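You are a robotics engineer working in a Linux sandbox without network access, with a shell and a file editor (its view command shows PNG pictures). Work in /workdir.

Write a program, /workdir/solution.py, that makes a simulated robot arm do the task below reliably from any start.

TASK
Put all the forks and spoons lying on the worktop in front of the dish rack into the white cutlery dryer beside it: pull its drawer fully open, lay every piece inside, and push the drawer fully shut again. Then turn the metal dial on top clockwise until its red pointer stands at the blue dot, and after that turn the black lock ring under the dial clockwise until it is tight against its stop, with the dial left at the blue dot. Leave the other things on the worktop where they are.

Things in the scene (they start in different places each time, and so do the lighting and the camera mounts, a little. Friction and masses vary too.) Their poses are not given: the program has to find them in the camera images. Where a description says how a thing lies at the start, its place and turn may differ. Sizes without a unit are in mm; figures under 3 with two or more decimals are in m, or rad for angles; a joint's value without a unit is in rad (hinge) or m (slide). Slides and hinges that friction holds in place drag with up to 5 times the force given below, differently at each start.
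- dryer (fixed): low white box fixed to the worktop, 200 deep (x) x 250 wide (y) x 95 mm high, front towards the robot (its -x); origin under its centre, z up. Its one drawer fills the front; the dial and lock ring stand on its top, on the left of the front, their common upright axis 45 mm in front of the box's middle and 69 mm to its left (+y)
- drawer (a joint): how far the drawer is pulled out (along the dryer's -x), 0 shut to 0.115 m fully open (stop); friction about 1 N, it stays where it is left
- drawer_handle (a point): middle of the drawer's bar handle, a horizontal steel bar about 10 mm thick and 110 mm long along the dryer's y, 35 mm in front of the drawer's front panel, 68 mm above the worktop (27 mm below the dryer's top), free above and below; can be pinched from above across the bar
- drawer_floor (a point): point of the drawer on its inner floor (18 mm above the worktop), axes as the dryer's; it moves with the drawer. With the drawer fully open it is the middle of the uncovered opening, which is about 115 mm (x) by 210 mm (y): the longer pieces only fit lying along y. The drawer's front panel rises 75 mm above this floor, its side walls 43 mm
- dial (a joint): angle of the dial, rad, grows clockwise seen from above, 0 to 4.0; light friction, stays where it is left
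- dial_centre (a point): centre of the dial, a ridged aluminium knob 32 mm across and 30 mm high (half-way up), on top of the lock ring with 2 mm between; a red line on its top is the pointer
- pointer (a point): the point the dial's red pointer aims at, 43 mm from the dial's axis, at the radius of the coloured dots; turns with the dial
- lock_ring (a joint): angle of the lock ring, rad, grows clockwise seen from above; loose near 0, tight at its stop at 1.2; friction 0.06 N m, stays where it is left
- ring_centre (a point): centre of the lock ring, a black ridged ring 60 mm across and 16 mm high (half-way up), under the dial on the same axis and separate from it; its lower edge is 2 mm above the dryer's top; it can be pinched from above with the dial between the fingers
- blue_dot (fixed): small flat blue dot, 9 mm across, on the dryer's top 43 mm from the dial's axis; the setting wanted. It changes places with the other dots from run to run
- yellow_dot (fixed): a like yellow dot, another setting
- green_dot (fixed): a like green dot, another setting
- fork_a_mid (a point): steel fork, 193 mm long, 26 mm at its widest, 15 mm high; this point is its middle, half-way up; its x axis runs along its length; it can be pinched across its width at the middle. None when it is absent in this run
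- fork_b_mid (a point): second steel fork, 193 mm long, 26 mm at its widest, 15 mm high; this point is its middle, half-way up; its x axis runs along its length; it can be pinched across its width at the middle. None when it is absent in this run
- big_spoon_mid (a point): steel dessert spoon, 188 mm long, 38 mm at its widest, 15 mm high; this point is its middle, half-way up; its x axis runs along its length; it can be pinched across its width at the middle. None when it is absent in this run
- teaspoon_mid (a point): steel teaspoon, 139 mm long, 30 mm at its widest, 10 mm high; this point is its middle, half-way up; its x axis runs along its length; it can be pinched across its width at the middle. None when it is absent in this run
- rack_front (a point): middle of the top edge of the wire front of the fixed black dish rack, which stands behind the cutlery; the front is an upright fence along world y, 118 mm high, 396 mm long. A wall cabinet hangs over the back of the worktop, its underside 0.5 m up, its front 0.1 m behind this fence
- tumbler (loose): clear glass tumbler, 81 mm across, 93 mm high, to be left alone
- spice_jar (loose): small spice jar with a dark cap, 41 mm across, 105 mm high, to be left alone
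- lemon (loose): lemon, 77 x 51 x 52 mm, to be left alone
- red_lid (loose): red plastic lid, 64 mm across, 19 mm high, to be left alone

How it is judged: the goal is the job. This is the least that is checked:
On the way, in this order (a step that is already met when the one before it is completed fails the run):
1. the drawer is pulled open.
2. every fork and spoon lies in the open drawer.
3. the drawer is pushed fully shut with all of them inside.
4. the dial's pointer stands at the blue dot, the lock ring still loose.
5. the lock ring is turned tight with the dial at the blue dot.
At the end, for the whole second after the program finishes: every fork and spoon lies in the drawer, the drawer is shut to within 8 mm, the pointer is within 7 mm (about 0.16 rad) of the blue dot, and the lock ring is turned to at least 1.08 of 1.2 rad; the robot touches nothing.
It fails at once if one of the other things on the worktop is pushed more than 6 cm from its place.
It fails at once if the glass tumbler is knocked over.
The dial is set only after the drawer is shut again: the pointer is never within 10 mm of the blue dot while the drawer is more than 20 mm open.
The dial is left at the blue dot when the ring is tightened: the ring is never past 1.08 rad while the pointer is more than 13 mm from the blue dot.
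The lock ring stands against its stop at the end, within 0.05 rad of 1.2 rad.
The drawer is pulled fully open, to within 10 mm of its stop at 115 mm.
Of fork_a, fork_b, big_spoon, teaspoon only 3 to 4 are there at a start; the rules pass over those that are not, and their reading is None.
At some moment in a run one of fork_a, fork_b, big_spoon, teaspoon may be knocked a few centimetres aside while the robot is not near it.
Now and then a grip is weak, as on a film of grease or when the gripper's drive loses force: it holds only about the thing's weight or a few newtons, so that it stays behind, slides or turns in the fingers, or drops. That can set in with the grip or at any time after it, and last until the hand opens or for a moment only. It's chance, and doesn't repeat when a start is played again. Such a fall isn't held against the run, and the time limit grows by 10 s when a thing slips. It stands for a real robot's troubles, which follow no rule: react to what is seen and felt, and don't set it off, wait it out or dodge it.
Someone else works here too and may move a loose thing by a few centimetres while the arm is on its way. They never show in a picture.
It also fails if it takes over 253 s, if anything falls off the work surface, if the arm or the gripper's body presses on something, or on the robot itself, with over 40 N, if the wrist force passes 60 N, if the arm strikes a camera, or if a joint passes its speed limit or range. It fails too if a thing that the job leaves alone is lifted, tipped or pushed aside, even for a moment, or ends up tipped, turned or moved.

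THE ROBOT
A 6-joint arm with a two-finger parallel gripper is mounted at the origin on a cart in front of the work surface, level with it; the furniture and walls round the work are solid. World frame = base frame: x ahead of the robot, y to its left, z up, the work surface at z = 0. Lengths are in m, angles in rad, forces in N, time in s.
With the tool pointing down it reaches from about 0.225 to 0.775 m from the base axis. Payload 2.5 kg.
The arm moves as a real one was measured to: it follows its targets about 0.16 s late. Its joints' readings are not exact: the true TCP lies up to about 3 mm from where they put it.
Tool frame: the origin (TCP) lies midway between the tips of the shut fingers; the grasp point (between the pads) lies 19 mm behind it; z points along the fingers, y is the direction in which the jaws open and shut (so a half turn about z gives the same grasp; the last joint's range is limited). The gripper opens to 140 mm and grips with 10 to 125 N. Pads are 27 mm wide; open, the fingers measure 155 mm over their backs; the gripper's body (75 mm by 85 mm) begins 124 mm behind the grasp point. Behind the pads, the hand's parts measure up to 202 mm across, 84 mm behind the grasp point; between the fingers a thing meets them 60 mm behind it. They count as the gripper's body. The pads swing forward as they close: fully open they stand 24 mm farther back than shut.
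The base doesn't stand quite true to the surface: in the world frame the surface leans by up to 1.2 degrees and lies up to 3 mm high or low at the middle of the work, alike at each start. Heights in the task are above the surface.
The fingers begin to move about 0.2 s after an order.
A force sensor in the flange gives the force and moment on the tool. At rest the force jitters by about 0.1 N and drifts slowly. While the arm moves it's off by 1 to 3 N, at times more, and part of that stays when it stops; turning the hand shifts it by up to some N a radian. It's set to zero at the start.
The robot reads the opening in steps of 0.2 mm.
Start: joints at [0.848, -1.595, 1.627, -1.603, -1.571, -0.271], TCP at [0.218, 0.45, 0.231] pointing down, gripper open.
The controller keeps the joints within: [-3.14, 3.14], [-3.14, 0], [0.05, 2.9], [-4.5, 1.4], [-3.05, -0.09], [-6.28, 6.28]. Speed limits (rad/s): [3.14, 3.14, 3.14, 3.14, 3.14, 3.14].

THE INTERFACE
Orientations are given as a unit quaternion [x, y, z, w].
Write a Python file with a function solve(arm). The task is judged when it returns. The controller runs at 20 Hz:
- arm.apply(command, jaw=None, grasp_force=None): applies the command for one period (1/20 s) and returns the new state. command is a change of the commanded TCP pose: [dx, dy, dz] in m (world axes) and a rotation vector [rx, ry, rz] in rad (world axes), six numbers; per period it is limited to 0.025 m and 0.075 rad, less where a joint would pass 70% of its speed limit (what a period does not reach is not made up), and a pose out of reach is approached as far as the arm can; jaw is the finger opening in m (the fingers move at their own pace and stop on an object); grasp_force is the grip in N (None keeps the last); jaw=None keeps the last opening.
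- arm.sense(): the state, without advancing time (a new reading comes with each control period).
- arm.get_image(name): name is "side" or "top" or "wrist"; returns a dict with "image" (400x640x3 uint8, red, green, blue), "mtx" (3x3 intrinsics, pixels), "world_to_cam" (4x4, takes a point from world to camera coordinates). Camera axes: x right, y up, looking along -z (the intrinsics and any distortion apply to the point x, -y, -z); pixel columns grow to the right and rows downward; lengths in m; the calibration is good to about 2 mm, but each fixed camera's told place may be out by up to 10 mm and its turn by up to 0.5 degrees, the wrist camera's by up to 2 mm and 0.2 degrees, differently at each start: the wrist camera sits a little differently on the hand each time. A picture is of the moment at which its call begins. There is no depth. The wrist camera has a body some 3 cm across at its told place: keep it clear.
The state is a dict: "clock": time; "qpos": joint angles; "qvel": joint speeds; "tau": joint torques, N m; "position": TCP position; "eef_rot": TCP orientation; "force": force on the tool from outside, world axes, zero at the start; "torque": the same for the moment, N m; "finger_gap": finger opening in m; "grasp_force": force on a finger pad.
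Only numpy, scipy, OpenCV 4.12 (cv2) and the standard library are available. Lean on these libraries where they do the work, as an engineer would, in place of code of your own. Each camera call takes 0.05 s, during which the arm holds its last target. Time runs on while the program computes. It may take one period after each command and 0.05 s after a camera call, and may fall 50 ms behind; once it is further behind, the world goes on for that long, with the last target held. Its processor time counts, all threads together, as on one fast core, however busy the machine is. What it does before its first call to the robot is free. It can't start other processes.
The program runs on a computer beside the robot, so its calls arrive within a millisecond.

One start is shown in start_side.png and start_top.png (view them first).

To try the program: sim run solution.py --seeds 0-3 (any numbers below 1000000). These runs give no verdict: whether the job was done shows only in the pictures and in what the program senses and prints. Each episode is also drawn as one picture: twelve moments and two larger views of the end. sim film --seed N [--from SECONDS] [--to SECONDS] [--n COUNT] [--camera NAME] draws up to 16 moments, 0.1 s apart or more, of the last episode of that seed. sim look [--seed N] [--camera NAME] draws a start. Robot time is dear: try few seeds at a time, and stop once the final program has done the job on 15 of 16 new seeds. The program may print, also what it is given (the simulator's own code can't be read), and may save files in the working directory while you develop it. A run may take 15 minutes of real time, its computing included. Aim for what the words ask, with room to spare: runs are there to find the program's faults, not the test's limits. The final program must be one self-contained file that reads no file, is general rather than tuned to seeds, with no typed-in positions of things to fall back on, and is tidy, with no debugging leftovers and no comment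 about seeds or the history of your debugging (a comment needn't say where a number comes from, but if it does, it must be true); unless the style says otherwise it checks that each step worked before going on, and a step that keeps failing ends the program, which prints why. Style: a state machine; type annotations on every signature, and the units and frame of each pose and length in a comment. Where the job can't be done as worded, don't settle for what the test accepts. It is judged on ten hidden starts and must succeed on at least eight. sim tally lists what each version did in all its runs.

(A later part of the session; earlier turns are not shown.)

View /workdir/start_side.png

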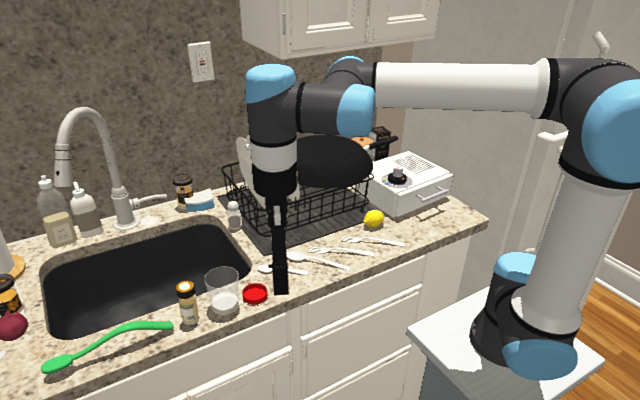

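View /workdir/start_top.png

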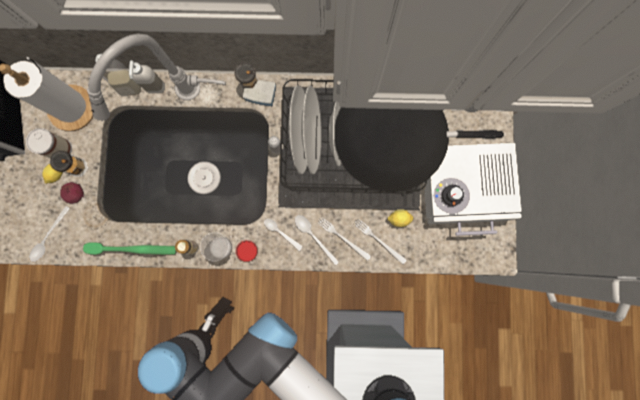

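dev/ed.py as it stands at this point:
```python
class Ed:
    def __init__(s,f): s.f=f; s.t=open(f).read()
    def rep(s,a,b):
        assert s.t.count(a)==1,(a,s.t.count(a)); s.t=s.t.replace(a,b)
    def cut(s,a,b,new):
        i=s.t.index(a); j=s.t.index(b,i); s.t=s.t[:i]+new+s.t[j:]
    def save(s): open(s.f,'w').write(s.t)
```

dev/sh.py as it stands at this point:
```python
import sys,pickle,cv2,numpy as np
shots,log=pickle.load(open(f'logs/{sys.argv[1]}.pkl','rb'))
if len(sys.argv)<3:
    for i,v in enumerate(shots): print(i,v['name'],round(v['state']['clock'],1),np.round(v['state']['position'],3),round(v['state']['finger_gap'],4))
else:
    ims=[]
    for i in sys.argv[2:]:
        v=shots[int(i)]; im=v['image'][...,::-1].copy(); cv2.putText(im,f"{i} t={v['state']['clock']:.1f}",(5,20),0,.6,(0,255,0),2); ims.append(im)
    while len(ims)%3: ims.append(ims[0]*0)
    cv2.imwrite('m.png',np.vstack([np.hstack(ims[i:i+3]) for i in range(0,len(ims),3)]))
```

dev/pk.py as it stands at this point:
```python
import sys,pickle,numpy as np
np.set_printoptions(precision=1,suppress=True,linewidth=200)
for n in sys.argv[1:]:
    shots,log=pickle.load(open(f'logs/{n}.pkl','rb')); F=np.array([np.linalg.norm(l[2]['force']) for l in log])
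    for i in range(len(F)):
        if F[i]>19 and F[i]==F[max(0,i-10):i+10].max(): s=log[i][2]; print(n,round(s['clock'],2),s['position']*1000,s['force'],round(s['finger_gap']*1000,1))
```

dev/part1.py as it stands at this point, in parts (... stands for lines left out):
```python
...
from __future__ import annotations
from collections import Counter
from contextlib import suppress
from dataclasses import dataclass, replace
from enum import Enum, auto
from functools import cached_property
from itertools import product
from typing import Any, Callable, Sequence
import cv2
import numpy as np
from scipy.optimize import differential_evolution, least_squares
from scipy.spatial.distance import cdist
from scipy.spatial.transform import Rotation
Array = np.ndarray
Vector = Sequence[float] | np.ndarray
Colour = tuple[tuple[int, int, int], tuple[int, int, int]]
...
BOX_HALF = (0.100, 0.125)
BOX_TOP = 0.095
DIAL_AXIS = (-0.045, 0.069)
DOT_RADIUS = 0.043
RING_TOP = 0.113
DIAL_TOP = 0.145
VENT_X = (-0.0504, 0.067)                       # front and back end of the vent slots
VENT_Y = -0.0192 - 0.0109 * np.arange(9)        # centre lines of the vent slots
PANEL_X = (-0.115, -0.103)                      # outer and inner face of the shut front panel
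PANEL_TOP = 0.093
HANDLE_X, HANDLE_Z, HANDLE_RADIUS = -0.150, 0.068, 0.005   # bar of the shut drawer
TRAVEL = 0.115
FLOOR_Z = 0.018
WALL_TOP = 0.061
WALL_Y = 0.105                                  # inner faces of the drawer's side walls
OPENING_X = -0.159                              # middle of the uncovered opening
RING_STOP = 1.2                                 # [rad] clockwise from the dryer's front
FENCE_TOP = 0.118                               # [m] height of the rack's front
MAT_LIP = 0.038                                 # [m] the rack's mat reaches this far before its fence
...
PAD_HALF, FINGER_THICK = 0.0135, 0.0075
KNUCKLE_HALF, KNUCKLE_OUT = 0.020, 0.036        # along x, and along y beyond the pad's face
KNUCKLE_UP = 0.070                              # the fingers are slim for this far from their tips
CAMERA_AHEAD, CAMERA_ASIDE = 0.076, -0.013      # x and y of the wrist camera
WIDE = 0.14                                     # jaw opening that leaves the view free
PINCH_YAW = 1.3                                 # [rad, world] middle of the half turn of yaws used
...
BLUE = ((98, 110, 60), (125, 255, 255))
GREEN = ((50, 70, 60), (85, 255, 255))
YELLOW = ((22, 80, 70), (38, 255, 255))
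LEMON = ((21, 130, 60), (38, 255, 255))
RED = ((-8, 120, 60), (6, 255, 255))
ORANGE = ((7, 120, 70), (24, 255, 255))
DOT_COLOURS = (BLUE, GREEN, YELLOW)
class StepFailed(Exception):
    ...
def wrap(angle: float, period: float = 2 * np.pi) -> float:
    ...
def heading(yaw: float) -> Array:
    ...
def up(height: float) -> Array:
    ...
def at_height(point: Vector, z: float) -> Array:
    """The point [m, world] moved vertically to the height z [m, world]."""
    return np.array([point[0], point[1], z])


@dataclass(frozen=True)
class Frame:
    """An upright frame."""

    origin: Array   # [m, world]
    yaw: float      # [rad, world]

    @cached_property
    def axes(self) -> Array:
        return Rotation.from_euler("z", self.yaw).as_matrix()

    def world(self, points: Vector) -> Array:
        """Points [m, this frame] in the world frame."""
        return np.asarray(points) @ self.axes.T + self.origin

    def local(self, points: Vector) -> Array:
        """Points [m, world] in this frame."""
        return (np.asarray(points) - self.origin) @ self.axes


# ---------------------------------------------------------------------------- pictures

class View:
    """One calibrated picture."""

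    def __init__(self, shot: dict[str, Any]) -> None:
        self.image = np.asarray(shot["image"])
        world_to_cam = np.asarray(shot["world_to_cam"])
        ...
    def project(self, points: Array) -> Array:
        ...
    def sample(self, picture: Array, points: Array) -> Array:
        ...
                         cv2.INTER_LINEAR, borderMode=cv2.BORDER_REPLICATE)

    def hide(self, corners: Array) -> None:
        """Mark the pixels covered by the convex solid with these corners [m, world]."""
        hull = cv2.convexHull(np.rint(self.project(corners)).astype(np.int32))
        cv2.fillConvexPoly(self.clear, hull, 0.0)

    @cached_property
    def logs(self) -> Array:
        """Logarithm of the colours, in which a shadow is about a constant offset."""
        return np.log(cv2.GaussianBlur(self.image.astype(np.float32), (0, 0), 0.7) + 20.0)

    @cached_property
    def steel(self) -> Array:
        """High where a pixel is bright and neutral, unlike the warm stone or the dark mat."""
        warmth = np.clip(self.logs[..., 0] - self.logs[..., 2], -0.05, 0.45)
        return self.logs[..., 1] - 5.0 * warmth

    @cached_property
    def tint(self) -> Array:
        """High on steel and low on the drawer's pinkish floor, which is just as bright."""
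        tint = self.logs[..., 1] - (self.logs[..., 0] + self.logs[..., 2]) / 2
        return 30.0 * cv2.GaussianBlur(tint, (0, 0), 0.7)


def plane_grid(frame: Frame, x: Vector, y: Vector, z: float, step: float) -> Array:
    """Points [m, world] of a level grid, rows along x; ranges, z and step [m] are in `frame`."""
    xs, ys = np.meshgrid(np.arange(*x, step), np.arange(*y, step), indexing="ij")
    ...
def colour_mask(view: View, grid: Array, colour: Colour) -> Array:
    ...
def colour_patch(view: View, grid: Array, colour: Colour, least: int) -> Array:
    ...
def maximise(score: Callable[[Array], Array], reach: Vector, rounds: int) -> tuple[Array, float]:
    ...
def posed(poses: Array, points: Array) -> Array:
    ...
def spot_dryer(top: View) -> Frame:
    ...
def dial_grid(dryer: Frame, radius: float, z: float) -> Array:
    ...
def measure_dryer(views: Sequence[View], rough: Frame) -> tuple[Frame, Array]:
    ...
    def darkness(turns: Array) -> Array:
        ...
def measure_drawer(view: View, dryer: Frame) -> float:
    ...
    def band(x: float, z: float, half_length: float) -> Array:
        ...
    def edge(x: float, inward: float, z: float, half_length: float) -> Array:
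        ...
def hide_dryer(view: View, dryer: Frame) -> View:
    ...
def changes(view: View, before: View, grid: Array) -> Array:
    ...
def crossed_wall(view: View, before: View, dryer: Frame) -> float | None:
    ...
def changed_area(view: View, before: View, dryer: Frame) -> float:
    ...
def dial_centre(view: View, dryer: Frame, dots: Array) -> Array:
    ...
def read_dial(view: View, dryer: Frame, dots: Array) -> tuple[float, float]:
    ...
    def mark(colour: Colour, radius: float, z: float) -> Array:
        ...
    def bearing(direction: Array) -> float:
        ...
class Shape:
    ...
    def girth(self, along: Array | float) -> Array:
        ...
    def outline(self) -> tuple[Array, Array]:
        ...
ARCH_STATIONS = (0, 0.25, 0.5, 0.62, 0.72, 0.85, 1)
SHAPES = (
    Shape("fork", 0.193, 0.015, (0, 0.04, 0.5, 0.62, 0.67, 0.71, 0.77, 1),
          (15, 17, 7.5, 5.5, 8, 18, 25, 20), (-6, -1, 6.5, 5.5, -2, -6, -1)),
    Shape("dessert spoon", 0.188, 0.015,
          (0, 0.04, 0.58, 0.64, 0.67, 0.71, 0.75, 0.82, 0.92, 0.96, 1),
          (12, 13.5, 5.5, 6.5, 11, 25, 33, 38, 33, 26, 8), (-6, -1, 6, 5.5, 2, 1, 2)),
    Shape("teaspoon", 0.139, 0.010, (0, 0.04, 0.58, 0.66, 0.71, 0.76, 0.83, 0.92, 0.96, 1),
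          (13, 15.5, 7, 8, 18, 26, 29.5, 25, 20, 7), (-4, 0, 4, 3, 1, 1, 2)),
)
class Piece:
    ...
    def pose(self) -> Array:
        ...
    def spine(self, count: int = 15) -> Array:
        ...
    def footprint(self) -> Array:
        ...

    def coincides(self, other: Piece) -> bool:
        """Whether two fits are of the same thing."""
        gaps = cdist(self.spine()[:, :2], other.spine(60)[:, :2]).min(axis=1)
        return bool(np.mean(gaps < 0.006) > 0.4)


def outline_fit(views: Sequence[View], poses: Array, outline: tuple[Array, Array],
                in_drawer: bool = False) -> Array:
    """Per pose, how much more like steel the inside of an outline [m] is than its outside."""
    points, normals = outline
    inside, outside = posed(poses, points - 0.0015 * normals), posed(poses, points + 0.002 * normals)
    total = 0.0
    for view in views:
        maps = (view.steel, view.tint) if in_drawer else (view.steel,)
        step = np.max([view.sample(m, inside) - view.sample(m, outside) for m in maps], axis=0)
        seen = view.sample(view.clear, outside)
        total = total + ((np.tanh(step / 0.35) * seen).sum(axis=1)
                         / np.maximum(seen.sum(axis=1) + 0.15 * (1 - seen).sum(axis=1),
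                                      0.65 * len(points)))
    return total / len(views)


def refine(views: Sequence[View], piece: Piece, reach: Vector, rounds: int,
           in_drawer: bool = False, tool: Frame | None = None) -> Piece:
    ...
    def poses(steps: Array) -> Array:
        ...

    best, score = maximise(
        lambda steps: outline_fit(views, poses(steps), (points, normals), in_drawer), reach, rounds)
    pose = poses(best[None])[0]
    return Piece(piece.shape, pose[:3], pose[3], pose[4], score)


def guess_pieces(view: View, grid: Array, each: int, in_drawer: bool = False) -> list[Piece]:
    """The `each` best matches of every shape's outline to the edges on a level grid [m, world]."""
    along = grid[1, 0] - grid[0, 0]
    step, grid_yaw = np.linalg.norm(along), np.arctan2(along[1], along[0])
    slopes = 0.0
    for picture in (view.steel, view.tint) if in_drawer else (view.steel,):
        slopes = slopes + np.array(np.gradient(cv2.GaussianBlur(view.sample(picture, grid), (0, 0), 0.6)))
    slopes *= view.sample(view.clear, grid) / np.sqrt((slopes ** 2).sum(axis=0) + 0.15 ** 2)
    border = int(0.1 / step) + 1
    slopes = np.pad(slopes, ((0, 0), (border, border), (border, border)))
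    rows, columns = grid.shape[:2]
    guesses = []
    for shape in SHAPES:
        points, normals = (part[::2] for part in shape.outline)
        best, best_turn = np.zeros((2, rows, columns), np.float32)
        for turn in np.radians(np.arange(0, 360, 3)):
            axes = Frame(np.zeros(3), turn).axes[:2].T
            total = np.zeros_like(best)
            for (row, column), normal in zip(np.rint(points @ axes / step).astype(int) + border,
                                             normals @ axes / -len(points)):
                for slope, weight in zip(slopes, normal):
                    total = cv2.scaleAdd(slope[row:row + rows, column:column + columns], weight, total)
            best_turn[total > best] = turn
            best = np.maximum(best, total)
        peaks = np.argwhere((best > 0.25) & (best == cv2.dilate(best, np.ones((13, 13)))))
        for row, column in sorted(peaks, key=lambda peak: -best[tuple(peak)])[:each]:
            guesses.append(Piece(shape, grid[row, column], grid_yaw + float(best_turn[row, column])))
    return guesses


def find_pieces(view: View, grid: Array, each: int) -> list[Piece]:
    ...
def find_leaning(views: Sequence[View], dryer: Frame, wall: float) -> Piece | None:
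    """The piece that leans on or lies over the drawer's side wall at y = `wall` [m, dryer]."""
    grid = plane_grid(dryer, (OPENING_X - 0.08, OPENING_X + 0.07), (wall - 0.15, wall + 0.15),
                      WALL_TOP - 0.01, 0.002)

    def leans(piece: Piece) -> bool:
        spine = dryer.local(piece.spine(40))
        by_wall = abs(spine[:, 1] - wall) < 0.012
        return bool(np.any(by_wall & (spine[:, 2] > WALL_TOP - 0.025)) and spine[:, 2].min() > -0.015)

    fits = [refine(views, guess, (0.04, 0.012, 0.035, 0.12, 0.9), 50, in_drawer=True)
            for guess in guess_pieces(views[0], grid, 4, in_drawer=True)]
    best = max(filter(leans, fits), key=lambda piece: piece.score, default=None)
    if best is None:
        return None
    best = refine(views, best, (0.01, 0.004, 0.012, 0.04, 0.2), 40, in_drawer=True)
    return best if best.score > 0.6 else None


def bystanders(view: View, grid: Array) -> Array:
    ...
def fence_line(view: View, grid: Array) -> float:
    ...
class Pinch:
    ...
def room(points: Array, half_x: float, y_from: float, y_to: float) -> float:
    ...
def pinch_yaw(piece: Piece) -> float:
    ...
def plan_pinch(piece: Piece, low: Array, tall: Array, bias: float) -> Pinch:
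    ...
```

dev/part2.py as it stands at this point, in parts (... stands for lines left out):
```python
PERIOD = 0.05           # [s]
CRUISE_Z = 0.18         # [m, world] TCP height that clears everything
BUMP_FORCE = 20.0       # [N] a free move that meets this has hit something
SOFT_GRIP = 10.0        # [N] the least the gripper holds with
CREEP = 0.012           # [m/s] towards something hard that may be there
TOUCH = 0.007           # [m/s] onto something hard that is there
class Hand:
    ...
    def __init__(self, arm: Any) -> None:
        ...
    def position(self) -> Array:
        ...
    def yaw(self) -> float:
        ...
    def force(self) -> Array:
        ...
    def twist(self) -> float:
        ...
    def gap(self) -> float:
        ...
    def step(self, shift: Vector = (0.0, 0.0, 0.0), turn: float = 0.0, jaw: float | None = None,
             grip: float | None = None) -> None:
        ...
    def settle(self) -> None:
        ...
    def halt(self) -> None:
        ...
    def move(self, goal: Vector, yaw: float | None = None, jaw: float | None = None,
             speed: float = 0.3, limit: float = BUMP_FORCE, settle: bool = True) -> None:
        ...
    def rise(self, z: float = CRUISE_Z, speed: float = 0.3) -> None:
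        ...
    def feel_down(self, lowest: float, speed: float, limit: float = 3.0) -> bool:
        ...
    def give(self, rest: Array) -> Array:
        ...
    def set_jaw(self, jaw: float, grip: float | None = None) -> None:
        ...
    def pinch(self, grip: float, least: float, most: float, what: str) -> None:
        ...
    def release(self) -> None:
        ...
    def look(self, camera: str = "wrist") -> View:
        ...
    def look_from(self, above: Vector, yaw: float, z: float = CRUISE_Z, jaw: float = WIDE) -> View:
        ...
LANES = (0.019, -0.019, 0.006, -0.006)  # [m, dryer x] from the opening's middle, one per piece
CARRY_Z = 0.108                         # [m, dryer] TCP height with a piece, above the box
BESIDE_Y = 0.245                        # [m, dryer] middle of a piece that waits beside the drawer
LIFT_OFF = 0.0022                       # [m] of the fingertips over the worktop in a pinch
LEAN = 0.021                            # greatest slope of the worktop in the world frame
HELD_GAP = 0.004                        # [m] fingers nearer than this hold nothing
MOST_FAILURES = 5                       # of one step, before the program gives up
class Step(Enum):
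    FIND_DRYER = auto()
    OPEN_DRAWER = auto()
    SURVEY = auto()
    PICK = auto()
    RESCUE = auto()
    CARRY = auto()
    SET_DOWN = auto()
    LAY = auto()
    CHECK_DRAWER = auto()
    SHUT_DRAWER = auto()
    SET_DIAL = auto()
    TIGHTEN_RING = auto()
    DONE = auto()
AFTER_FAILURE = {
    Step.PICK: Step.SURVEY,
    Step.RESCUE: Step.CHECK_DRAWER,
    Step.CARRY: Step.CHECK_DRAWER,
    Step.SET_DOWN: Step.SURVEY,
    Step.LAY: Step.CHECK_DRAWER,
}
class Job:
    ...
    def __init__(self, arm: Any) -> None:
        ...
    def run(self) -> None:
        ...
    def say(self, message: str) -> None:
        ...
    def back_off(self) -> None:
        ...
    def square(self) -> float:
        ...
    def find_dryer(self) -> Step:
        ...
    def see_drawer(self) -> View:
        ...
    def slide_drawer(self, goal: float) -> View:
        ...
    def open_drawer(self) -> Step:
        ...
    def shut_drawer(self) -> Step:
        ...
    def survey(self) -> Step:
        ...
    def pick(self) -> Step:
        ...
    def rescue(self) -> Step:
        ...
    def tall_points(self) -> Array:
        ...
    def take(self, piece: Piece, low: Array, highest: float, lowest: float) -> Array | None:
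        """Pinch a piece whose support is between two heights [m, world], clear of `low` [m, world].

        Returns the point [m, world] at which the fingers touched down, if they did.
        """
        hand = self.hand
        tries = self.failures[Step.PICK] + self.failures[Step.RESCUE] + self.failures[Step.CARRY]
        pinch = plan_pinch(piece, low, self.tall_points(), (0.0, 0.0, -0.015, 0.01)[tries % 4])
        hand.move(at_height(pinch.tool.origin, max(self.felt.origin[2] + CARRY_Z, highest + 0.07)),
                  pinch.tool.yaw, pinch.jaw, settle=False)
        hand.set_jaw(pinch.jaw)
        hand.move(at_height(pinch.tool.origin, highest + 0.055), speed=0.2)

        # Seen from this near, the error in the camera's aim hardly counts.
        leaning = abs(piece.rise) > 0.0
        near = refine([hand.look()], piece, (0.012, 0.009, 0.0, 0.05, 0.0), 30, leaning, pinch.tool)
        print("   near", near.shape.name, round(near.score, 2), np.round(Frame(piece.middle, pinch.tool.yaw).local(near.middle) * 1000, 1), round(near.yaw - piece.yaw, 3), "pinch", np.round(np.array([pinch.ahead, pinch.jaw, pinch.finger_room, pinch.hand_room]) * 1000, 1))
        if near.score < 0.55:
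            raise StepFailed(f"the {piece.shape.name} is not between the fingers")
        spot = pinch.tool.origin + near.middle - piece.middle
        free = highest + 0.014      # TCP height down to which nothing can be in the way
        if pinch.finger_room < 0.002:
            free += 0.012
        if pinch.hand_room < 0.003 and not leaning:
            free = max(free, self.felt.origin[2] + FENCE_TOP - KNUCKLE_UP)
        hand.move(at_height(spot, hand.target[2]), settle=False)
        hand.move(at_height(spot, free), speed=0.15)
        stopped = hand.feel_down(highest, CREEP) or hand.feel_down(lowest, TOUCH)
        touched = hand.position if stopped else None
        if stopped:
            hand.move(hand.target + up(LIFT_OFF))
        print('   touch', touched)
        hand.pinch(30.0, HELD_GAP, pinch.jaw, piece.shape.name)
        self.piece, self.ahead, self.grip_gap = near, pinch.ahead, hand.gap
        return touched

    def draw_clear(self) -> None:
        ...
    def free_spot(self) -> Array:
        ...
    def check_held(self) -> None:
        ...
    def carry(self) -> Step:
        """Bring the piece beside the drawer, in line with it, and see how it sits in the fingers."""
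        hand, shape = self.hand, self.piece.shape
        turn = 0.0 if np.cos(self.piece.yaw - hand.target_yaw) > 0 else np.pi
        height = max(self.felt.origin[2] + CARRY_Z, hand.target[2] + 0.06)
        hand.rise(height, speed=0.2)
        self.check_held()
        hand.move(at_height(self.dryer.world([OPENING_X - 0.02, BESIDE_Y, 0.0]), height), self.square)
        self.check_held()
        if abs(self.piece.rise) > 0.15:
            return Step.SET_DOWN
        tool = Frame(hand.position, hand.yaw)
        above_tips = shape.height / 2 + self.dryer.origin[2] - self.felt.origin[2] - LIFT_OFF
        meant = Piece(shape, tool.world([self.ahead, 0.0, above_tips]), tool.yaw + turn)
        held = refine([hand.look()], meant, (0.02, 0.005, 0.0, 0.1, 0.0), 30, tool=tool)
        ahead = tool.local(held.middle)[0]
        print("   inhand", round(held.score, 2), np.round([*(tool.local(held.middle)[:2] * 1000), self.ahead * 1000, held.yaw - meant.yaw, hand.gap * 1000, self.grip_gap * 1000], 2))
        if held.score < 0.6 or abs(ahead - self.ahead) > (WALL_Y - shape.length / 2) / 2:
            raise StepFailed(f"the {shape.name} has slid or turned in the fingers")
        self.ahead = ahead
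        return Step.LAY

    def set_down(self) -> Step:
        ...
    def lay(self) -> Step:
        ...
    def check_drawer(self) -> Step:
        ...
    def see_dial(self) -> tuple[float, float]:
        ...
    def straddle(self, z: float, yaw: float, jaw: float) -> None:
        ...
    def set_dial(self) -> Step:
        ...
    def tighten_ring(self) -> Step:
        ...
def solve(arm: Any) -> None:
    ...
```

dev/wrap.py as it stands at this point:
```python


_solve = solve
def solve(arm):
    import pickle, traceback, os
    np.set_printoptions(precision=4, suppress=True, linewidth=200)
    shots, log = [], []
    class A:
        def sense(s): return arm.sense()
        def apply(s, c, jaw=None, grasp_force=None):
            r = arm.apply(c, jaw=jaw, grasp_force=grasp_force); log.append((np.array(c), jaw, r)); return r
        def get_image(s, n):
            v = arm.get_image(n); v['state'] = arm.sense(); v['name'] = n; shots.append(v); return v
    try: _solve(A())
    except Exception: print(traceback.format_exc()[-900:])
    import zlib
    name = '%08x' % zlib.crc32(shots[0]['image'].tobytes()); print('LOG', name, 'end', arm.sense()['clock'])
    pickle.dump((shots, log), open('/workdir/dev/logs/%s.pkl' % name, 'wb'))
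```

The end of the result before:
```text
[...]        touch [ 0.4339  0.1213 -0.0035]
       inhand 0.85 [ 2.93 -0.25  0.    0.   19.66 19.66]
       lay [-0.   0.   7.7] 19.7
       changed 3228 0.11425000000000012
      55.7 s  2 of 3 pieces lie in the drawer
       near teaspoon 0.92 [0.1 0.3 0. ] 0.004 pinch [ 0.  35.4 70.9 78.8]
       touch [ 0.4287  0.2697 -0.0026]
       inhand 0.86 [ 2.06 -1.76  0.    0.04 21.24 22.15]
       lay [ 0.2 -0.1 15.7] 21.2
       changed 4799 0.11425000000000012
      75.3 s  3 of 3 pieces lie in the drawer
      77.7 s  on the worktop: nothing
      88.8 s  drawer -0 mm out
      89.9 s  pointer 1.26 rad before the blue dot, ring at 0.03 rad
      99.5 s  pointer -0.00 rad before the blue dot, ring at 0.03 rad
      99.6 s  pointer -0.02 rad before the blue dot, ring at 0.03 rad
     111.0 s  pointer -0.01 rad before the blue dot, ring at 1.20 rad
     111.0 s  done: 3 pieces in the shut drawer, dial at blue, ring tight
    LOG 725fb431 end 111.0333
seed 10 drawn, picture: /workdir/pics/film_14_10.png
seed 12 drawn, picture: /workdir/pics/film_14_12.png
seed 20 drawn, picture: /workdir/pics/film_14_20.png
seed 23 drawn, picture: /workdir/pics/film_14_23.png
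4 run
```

```bash
cd /workdir/dev; cat > ih.py <<'E'
import sys,pickle,cv2,numpy as np
ims=[]
for n in sys.argv[1:]:
    shots,log=pickle.load(open(f'logs/{n}.pkl','rb'))
    for i,v in enumerate(shots):
        if v['name']=='wrist' and v['state']['finger_gap']<.028:
            im=v['image'][:,200:480,::-1].copy(); cv2.putText(im,f"{n[:4]} {i}",(5,20),0,.6,(0,255,0),2); ims.append(im)
while len(ims)%7: ims.append(ims[0]*0)
cv2.imwrite('m.png',np.vstack([np.hstack(ims[i:i+7]) for i in range(0,len(ims),7)]))
E
python3 ih.py 9052dde7 a33b9173 84eccd5c 725fb431
```

View /workdir/dev/m.png

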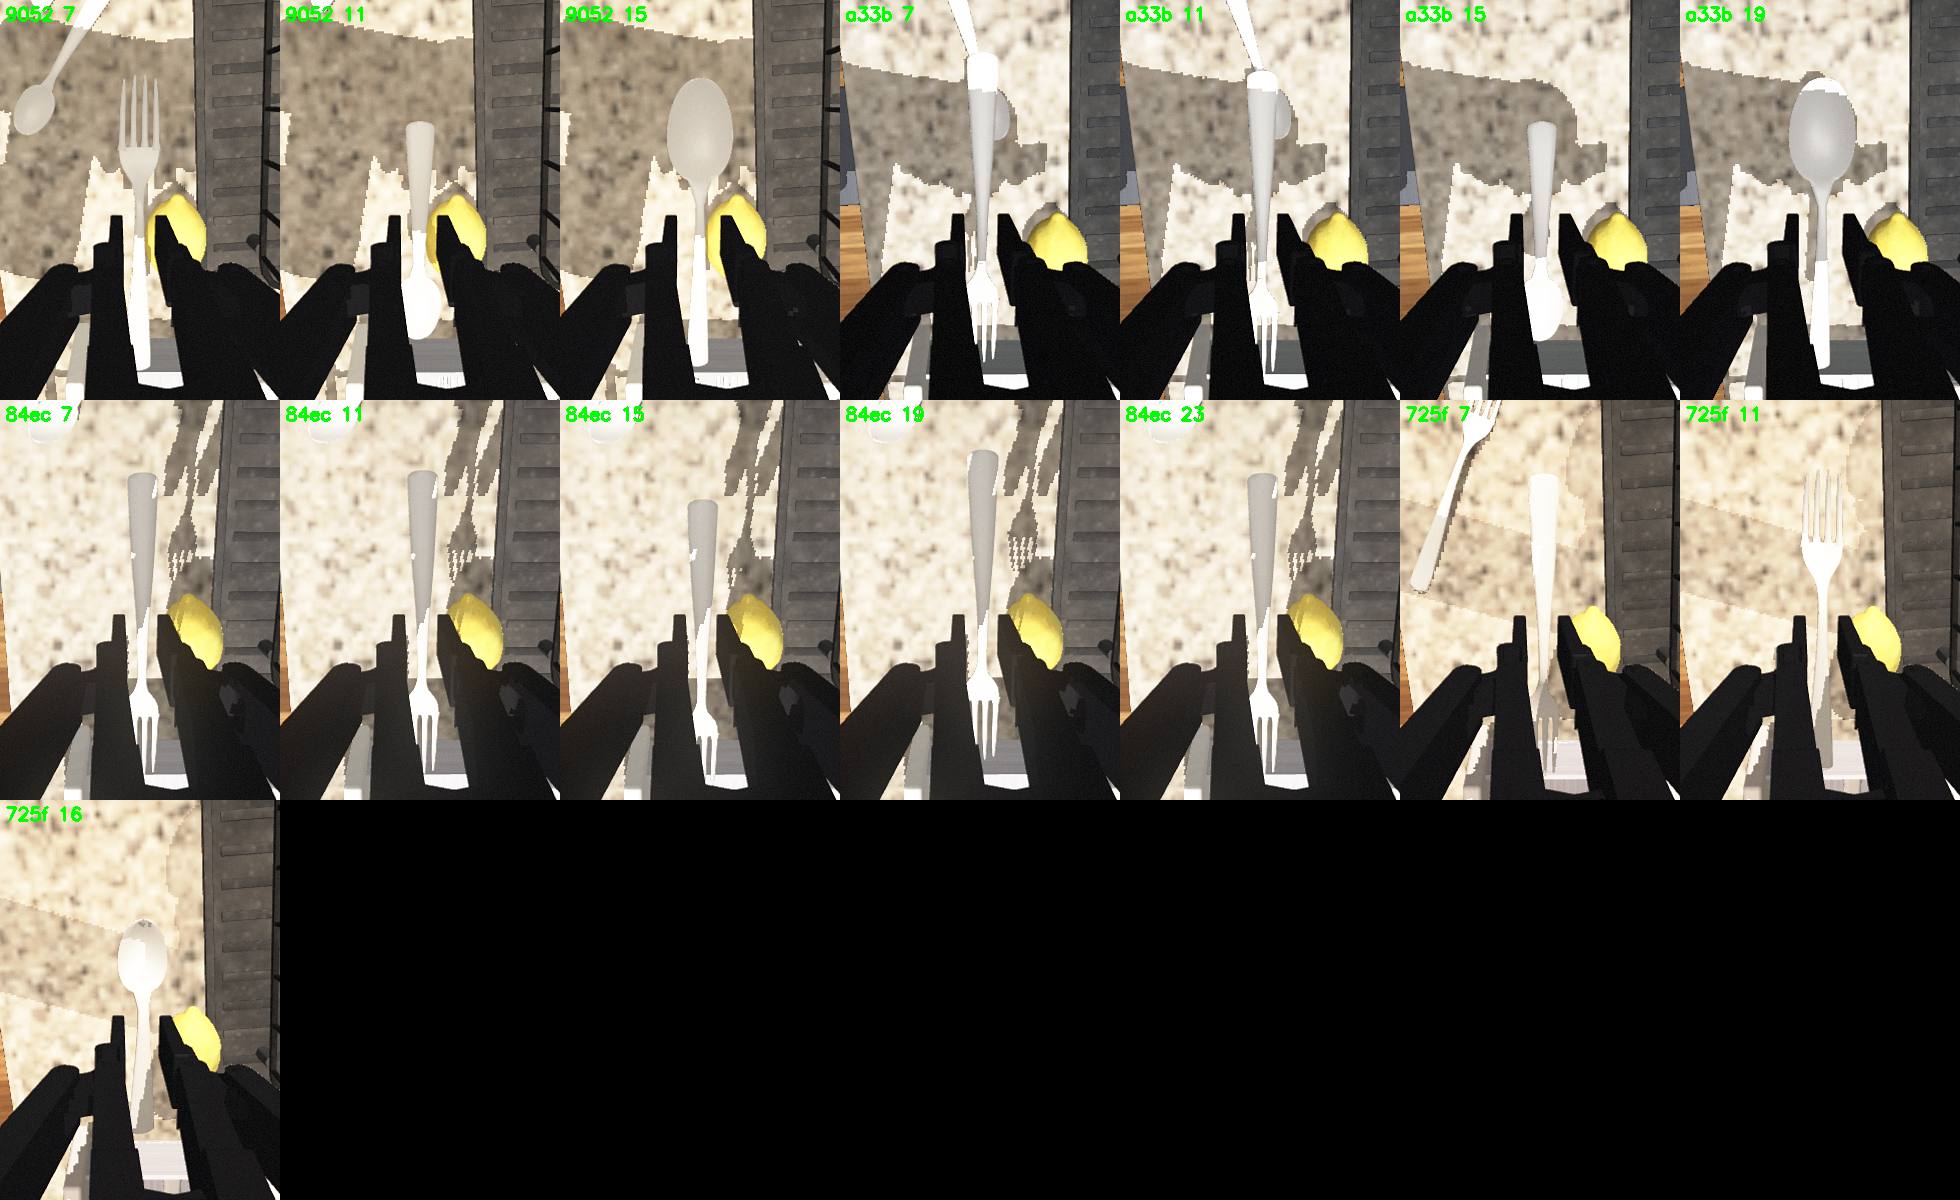

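```bash
cd /workdir/dev; python3 - <<'E'
from ed import Ed
e=Ed('part1.py')
e.cut('    @cached_property\n    def steel','    @cached_property\n    def tint','''    @cached_property
    def neutral(self) -> Array:
        """High on steel and low on the warm stone of the worktop, in light or shade."""
        return -5.0 * np.clip(self.logs[..., 0] - self.logs[..., 2], -0.05, 0.45)

    @cached_property
    def steel(self) -> Array:
        """High where a pixel is bright and neutral, unlike the stone or the dark mat."""
        return self.logs[..., 1] + self.neutral

    @cached_property
    def dark(self) -> Array:
        """High on a piece that is in the hand's shadow while the worktop behind it is lit."""
        return -2.0 * self.logs[..., 1]

''')
e.cut('def outline_fit','def guess_pieces','''# The maps of a view in which a piece may stand out, by where the piece is.
Maps = Callable[[View], Sequence[Array]]
ON_WORKTOP: Maps = lambda view: (view.steel,)
AT_DRAWER: Maps = lambda view: (view.steel, view.tint)
IN_HAND: Maps = lambda view: (view.steel, view.neutral, view.dark)


def outline_fit(view: View, maps: Maps, poses: Array, points: Array, normals: Array) -> Array:
    """Per pose, how clearly the view shows an edge along an outline [m, piece frame]; 1 at best."""
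    inside, outside = posed(poses, points - 0.0015 * normals), posed(poses, points + 0.002 * normals)
    step = np.max([view.sample(m, inside) - view.sample(m, outside) for m in maps(view)], axis=0)
    seen = view.sample(view.clear, outside)
    weight = np.maximum((0.15 + 0.85 * seen).sum(axis=1), 0.65 * len(points))
    return (np.tanh(step / 0.35) * seen).sum(axis=1) / weight


def refine(views: Sequence[View], piece: Piece, reach: Vector, rounds: int,
           maps: Maps = ON_WORKTOP, tool: Frame | None = None) -> Piece:
    """The best fit near a guess.

    `reach` bounds the change along and across the piece and in height [m], and in yaw and rise
    [rad]. With the fingers close by, at `tool`, the part before them is fitted, and more finely.
    """
    axes = Frame(piece.middle, piece.yaw).axes
    points, normals = piece.shape.outline
    if tool is not None:
        shown = tool.local(posed(piece.pose[None], points)[0])[:, 0] > 0.0
        counts = shown * np.where(abs(normals[:, 0]) == 1.0, 3, 1)
        points, normals = np.repeat(points, counts, axis=0), np.repeat(normals, counts, axis=0)
        points, normals = np.vstack([points, points]), np.vstack([normals, 0.4 * normals])

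    def poses(steps: Array) -> Array:
        return piece.pose + np.hstack([steps[:, :3] @ axes.T, steps[:, 3:]])

    def score(steps: Array) -> Array:
        return np.mean([outline_fit(view, maps, poses(steps), points, normals) for view in views], axis=0)

    best, top_score = maximise(score, reach, rounds)
    pose = poses(best[None])[0]
    return Piece(piece.shape, pose[:3], pose[3], pose[4], top_score)


''')
e.rep("each: int, in_drawer: bool = False)","each: int, maps: Maps = ON_WORKTOP)")
e.rep("in (view.steel, view.tint) if in_drawer else (view.steel,):","in maps(view):")
e.t=e.t.replace("in_drawer=True","AT_DRAWER")
e.save()
e=Ed('part2.py')
e.rep("30, leaning, pinch.tool)","30,\n                      AT_DRAWER if leaning else ON_WORKTOP, pinch.tool)")
e.rep("30, tool=tool)","40, IN_HAND, tool)")
e.rep("hand.move(at_height(self.dryer.world([OPENING_X - 0.02, BESIDE_Y, 0.0]), height), self.square)","hand.move(at_height(self.free_spot(), height), self.square)")
e.save()
E
cat > t5.py <<'E'
from part1 import *
import pickle
F,S,T=SHAPES; pi=np.pi
C={'9052dde7':[(7,F,0,0),(11,T,pi,0),(15,S,0,0)],'a33b9173':[(7,F,pi,10),(11,F,pi,0),(15,T,pi,0),(19,S,0,0)],'84eccd5c':[(7,F,pi,0),(11,F,pi,0),(15,F,pi,-15),(19,F,pi,10),(23,F,pi,0)],'725fb431':[(7,F,pi,0),(11,F,0,0),(16,T,0,0)],'f447620b':[(8,T,pi,0),(12,S,0,0),(16,F,0,0)],'5e6d07db':[(9,T,pi,0),(16,F,0,0),(23,F,0,0),(30,S,0,0)]}
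for n,L in C.items():
    shots,log=pickle.load(open(f'logs/{n}.pkl','rb'))
    for i,sh,turn,ah in L:
        s=shots[i]['state']; a=Rotation.from_quat(s['eef_rot']).apply([1,0,0]); tool=Frame(s['position'],np.arctan2(a[1],a[0])); v=View(shots[i]); r=[]
        for off,t2 in ((0,0),(0,pi),(.04,0),(-.03,0)):
            m=Piece(sh,tool.world([ah/1000+off,0,sh.height/2+.004-.0022]),tool.yaw+turn+t2)
            h=refine([v],m,(0.02, 0.005, 0.0, 0.1, 0.0),40,IN_HAND,tool); l=tool.local(h.middle)*1000
            r.append('%.2f %5.1f %4.1f'%(h.score,l[0]-ah-off*1000,l[1]))
        print(n[:4],i,sh.name[:4],' | '.join(r))
E
python3 t5.py
```

```text
9052 7 fork 0.82  -1.7  1.7 | 0.68  16.7 -3.2 | 0.55   7.1  0.3 | 0.70  12.9 -4.9
9052 11 teas 0.91  -0.7  1.4 | 0.72  -0.8  2.1 | 0.54 -19.0  1.4 | 0.55   5.0  0.3
9052 15 dess 0.88  -1.4  1.5 | 0.49  -1.0  0.2 | 0.53 -20.0  1.7 | 0.39   1.4  3.3
a33b 7 fork 0.79   0.2  0.3 | 0.68  -1.2  0.1 | 0.65 -14.3  0.5 | 0.62   9.0 -2.2
a33b 11 fork 0.80  -0.1  0.1 | 0.66  -0.9 -5.0 | 0.70 -17.3  0.1 | 0.70  19.1  0.9
a33b 15 teas 0.92  -0.3 -0.2 | 0.65   0.2  1.1 | 0.69 -18.5  0.3 | 0.64 -16.4 -2.6
a33b 19 dess 0.88  -0.9 -0.0 | 0.50   3.5 -1.3 | 0.47 -19.7  0.3 | 0.46  19.6 -3.9
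84ec 7 fork 0.84  -0.7 -0.4 | 0.61  -1.5 -0.3 | 0.62 -20.0 -0.0 | 0.65 -18.9  3.1
84ec 11 fork 0.85   0.4 -0.3 | 0.62  -0.3  0.2 | 0.61 -20.0  0.0 | 0.65 -19.5  3.5
84ec 15 fork 0.83  -0.3  0.2 | 0.64  -0.4  0.6 | 0.60 -19.0  0.1 | 0.54  20.0 -0.7
84ec 19 fork 0.83   1.2 -0.1 | 0.60  -0.0 -0.5 | 0.65 -16.5 -0.2 | 0.58  20.0 -0.8
84ec 23 fork 0.84  -0.9 -0.1 | 0.61  -1.7  0.3 | 0.59 -18.5 -0.2 | 0.66 -19.5  3.3
725f 7 fork 0.91  -1.1 -1.1 | 0.67  -1.9 -0.6 | 0.70 -11.1 -0.8 | 0.64  19.5 -1.1
725f 11 fork 0.73   1.3  0.6 | 0.59   9.0 -2.3 | 0.59 -10.4  1.1 | 0.60  -8.8 -2.9
725f 16 teas 0.88   1.5 -1.3 | 0.56 -18.0 -1.2 | 0.49 -19.9 -1.2 | 0.67 -14.0  1.9
f447 8 teas 0.96   1.7 -0.6 | 0.66   2.3 -0.6 | 0.67 -20.0 -0.5 | 0.61 -15.0  2.9
f447 12 dess 0.88  -1.0 -0.9 | 0.48  -0.9 -1.8 | 0.44 -12.0 -0.4 | 0.40 -20.0 -1.3
f447 16 fork 0.77   0.7 -0.5 | 0.64  -6.3  2.0 | 0.52 -10.2  0.6 | 0.56  -6.3  0.6
5e6d 9 teas 0.71 -15.8  2.1 | 0.63 -16.0 -0.1 | 0.46 -18.8  1.0 | 0.69  13.9 -3.0
5e6d 16 fork 0.88  -1.0  0.4 | 0.66  -7.0  2.2 | 0.60 -19.7  1.4 | 0.57 -10.2 -1.7
5e6d 23 fork 0.83   0.7  0.2 | 0.69  -8.2  2.3 | 0.55 -19.5  0.8 | 0.61   0.9  4.9
5e6d 30 dess 0.91  -1.2  2.1 | 0.53  -1.8  1.5 | 0.45 -17.9  2.2 | 0.40 -17.5 -0.1
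```

```bash
cd /workdir/dev; python3 - <<'E'
from ed import Ed
e=Ed('part2.py')
e.cut("        if held.score < 0.6 or","        return Step.LAY",'''        if held.score > 0.6 and abs(ahead - self.ahead) < (WALL_Y - shape.length / 2) / 2:
            self.ahead = ahead
        elif self.failures[Step.CARRY] < 2 or abs(hand.gap - self.grip_gap) > 0.0005:
            # After two new grips a doubtful picture gives way to fingers that felt no change.
            raise StepFailed(f"the {shape.name} has slid or turned in the fingers")
''')
e.save()
e=Ed('wrap.py')
e.rep("            r = arm.apply(",'''            if jaw is not None: st['jaw'] = jaw
            now = arm.sense()
            if st['n'] > 0:
                st['n'] -= 1; jaw = st['open'] if st['n'] else st['jaw']
            elif INJ and st['jaw'] == 0 and 0.012 < now['finger_gap'] < 0.029 and now['position'][2] > 0.09 and now['position'][1] < INJ[0] and now['position'][0] < .53:
                print('   INJECT drop', INJ.pop(0), now['clock']); st['n'] = 5; jaw = st['open'] = now['finger_gap'] + 0.008
            r = arm.apply(''')
e.rep("    shots, log = [], []\n","    shots, log = [], []\n    st = {'jaw': 1, 'n': 0}\n")
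e.save()
E
mk(){ (cat part1.py part2.py; echo "INJ=$1"; cat wrap.py) > $2; }; mk "[-0.03,-0.06,-1]" inj1.py; cd ..; sim run dev/inj1.py --seeds 20,13
```

```text
seed 20: ran (94.97 s, 6.88 s of it while the program computed)
  peaks (forces smoothed over 0.04 s; joint_speed as a share of its limit): {'wrist_N': 18.68, 'joint_speed': 0.52}; upsets: ['fork_a was moved 26 mm at 2.1 s']
  printed:
       9.3 s  dryer at [ 0.663 -0.241 -0.007], yaw -0.012
      18.9 s  drawer 115 mm out
      21.2 s  on the worktop: fork, teaspoon, fork, dessert spoon
       near fork 0.93 [-0.2  0.2  0. ] 0.006 pinch [ 0.  32.8 57.4 73.5]
       touch [ 0.4419  0.0248 -0.0042]
       inhand 0.81 [-0.33 -0.6   0.    0.01 19.66 19.66]
       INJECT drop -0.03 32.4917
       INJECT drop -0.06 32.7917
      33.6 s  LAY failed: the fork slipped out of the fingers
       changed 0 0.1150000000000001
      38.1 s  on the worktop: teaspoon, fork, dessert spoon
       near teaspoon 0.94 [0.4 0.3 0. ] -0.002 pinch [ 0.  35.4 -1.1 61.5]
       touch [0.458  0.1815 0.0072]
      46.0 s  PICK failed: closing on the teaspoon left a gap of 0 mm
      49.5 s  on the worktop: teaspoon, fork, dessert spoon
       near teaspoon 0.94 [0.5 0.4 0. ] -0.003 pinch [ 0.  35.4 -0.9 61.3]
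       touch [0.4579 0.1817 0.0072]
      57.3 s  PICK failed: closing on the teaspoon left a gap of 0 mm
      60.9 s  on the worktop: teaspoon, fork, dessert spoon
       near teaspoon 0.93 [0.4 0.9 0. ] -0.016 pinch [ 0.  35.4 -0.7 60.8]
       touch [0.4577 0.1819 0.0072]
      68.6 s  PICK failed: closing on the teaspoon left a gap of 0 mm
      72.2 s  on the worktop: teaspoon, fork, dessert spoon
       near teaspoon 0.94 [0.5 0.3 0. ] -0.005 pinch [10.  36.6 -0.9 67.5]
       touch [0.4501 0.1752 0.006 ]
      80.0 s  PICK failed: closing on the teaspoon left a gap of 0 mm
      83.6 s  on the worktop: teaspoon, fork, dessert spoon
       near teaspoon 0.94 [0.4 0.2 0. ] -0.003 pinch [ 5.  36.  -0.9 64.1]
       touch [0.454  0.1784 0.0065]
      91.4 s  PICK failed: closing on the teaspoon left a gap of 0 mm
      93.7 s  giving up: PICK keeps failing
    LOG 84eccd5c end 93.675
seed 13: stopped at 100.88 s: the force at the wrist passed 60 N (100.88 s, 3.48 s of it while the program computed)
  peaks (forces smoothed over 0.04 s; joint_speed as a share of its limit): {'wrist_N': 62.76, 'joint_speed': 0.52}; upsets: ['fork_a was moved 32 mm at 1.9 s', 'fork_a knocked at 57.0 s']
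  printed:
       9.4 s  dryer at [ 0.643 -0.241 -0.007], yaw -0.056
      19.0 s  drawer 114 mm out
      21.4 s  on the worktop: teaspoon, fork, fork, dessert spoon
       near teaspoon 0.93 [-0.7  1.4  0. ] 0.003 pinch [-5.  36.  27.5  7.7]
       touch [ 0.4627 -0.0725 -0.0054]
       inhand 0.93 [-5.63 -0.79 -5.   -0.01 22.83 22.83]
       INJECT drop -0.03 34.7083
       INJECT drop -0.06 35.2083
       lay [-0.   0.   7.8] 0.0
       changed 148 0.1140000000000001
       near fork 0.92 [-0.6  0.6  0. ] 0.007 pinch [ 0.  32.8  7.1 71.3]
       touch [ 0.4406  0.0576 -0.004 ]
       inhand 0.86 [-0.89 -1.53  0.    0.01 19.66 19.66]
       lay [-0.   0.   7.7] 19.7
       changed 2411 0.1140000000000001
      56.1 s  1 of 4 pieces lie in the drawer
       near fork 0.92 [-0.2  0.4  0. ] 0.006 pinch [ 0.  32.8 60.4 52.9]
       touch [ 0.4676  0.1808 -0.0034]
       inhand 0.91 [-0.56 -1.69  0.    0.01 19.66 19.66]
       lay [-0.   0.   7.7] 19.7
       changed 3122 0.1140000000000001
      74.0 s  2 of 4 pieces lie in the drawer
       near dessert spoon 0.91 [-1.4  0.3  0. ] 0.002 pinch [ 0.  40.2 50.7 52.7]
       touch [ 0.472   0.3244 -0.0029]
       inhand 0.9 [-0.67 -0.81  0.    0.   26.67 26.67]
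       lay [ 0.4 -0.2 15.4] 26.7
       changed 5417 0.1140000000000001
      92.7 s  3 of 4 pieces lie in the drawer
      95.1 s  on the worktop: teaspoon
       near teaspoon 0.93 [-0.3  1.3  0. ] -0.002 pinch [ 0.  35.4 -3.7 30.8]
seed 13 drawn, picture: /workdir/pics/film_16_13.png
seed 20 drawn, picture: /workdir/pics/film_16_20.png
2 run
```

View /workdir/pics/film_16_13.png

```bash
cd /workdir/dev; python3 sh.py 84eccd5c 3 8 9 10 11 12; cd ..; sim film --seed 13 --from 98.5 --to 100.9 --n 8 --camera wrist
```

View /workdir/dev/m.png

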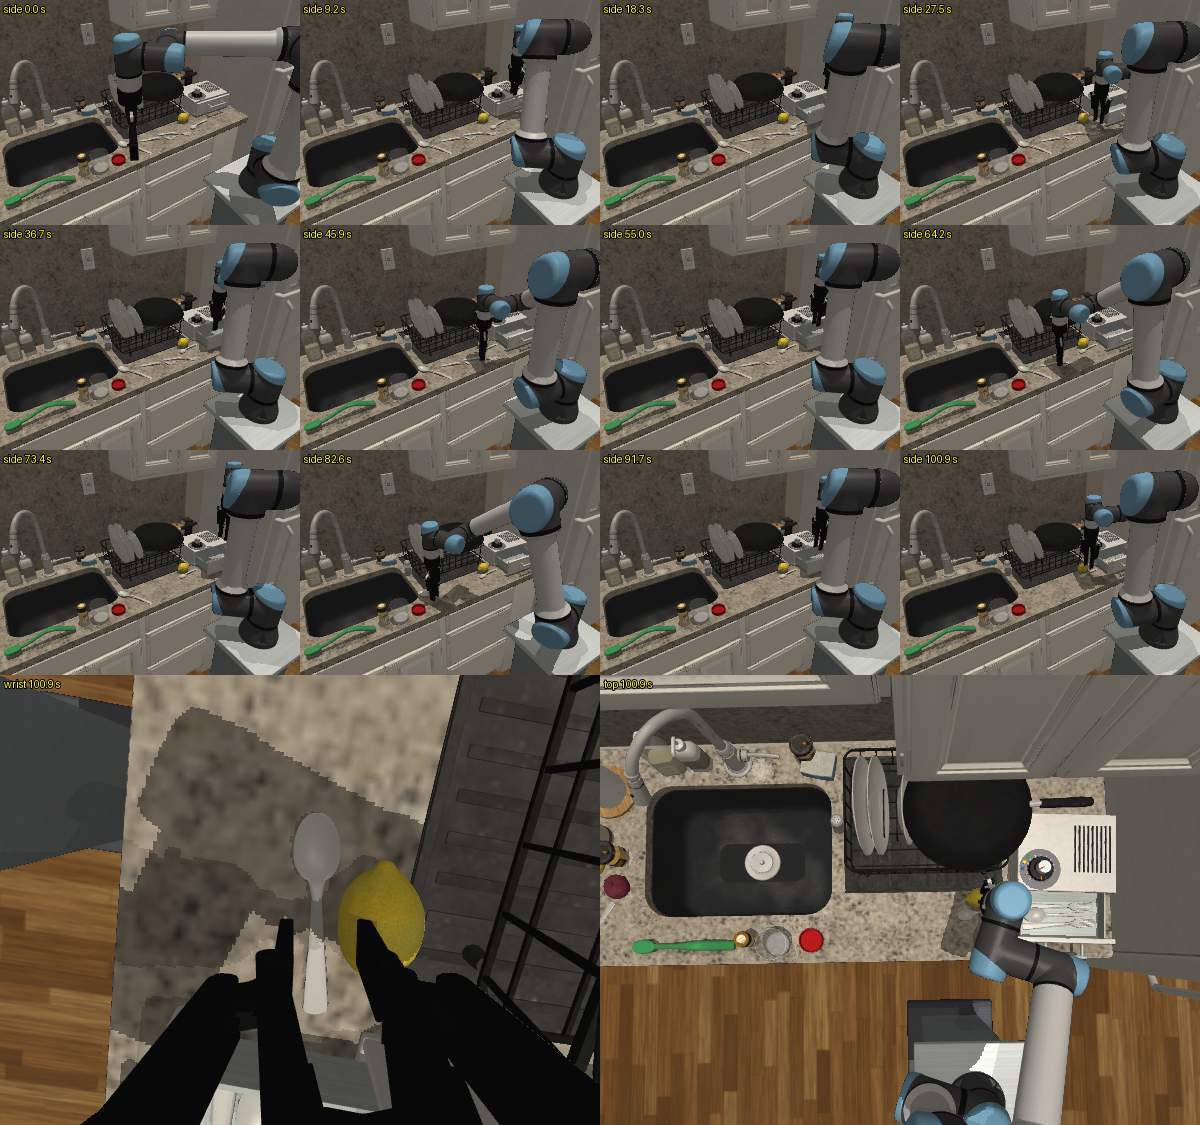

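```text
picture: /workdir/pics/part_1_13.png
```

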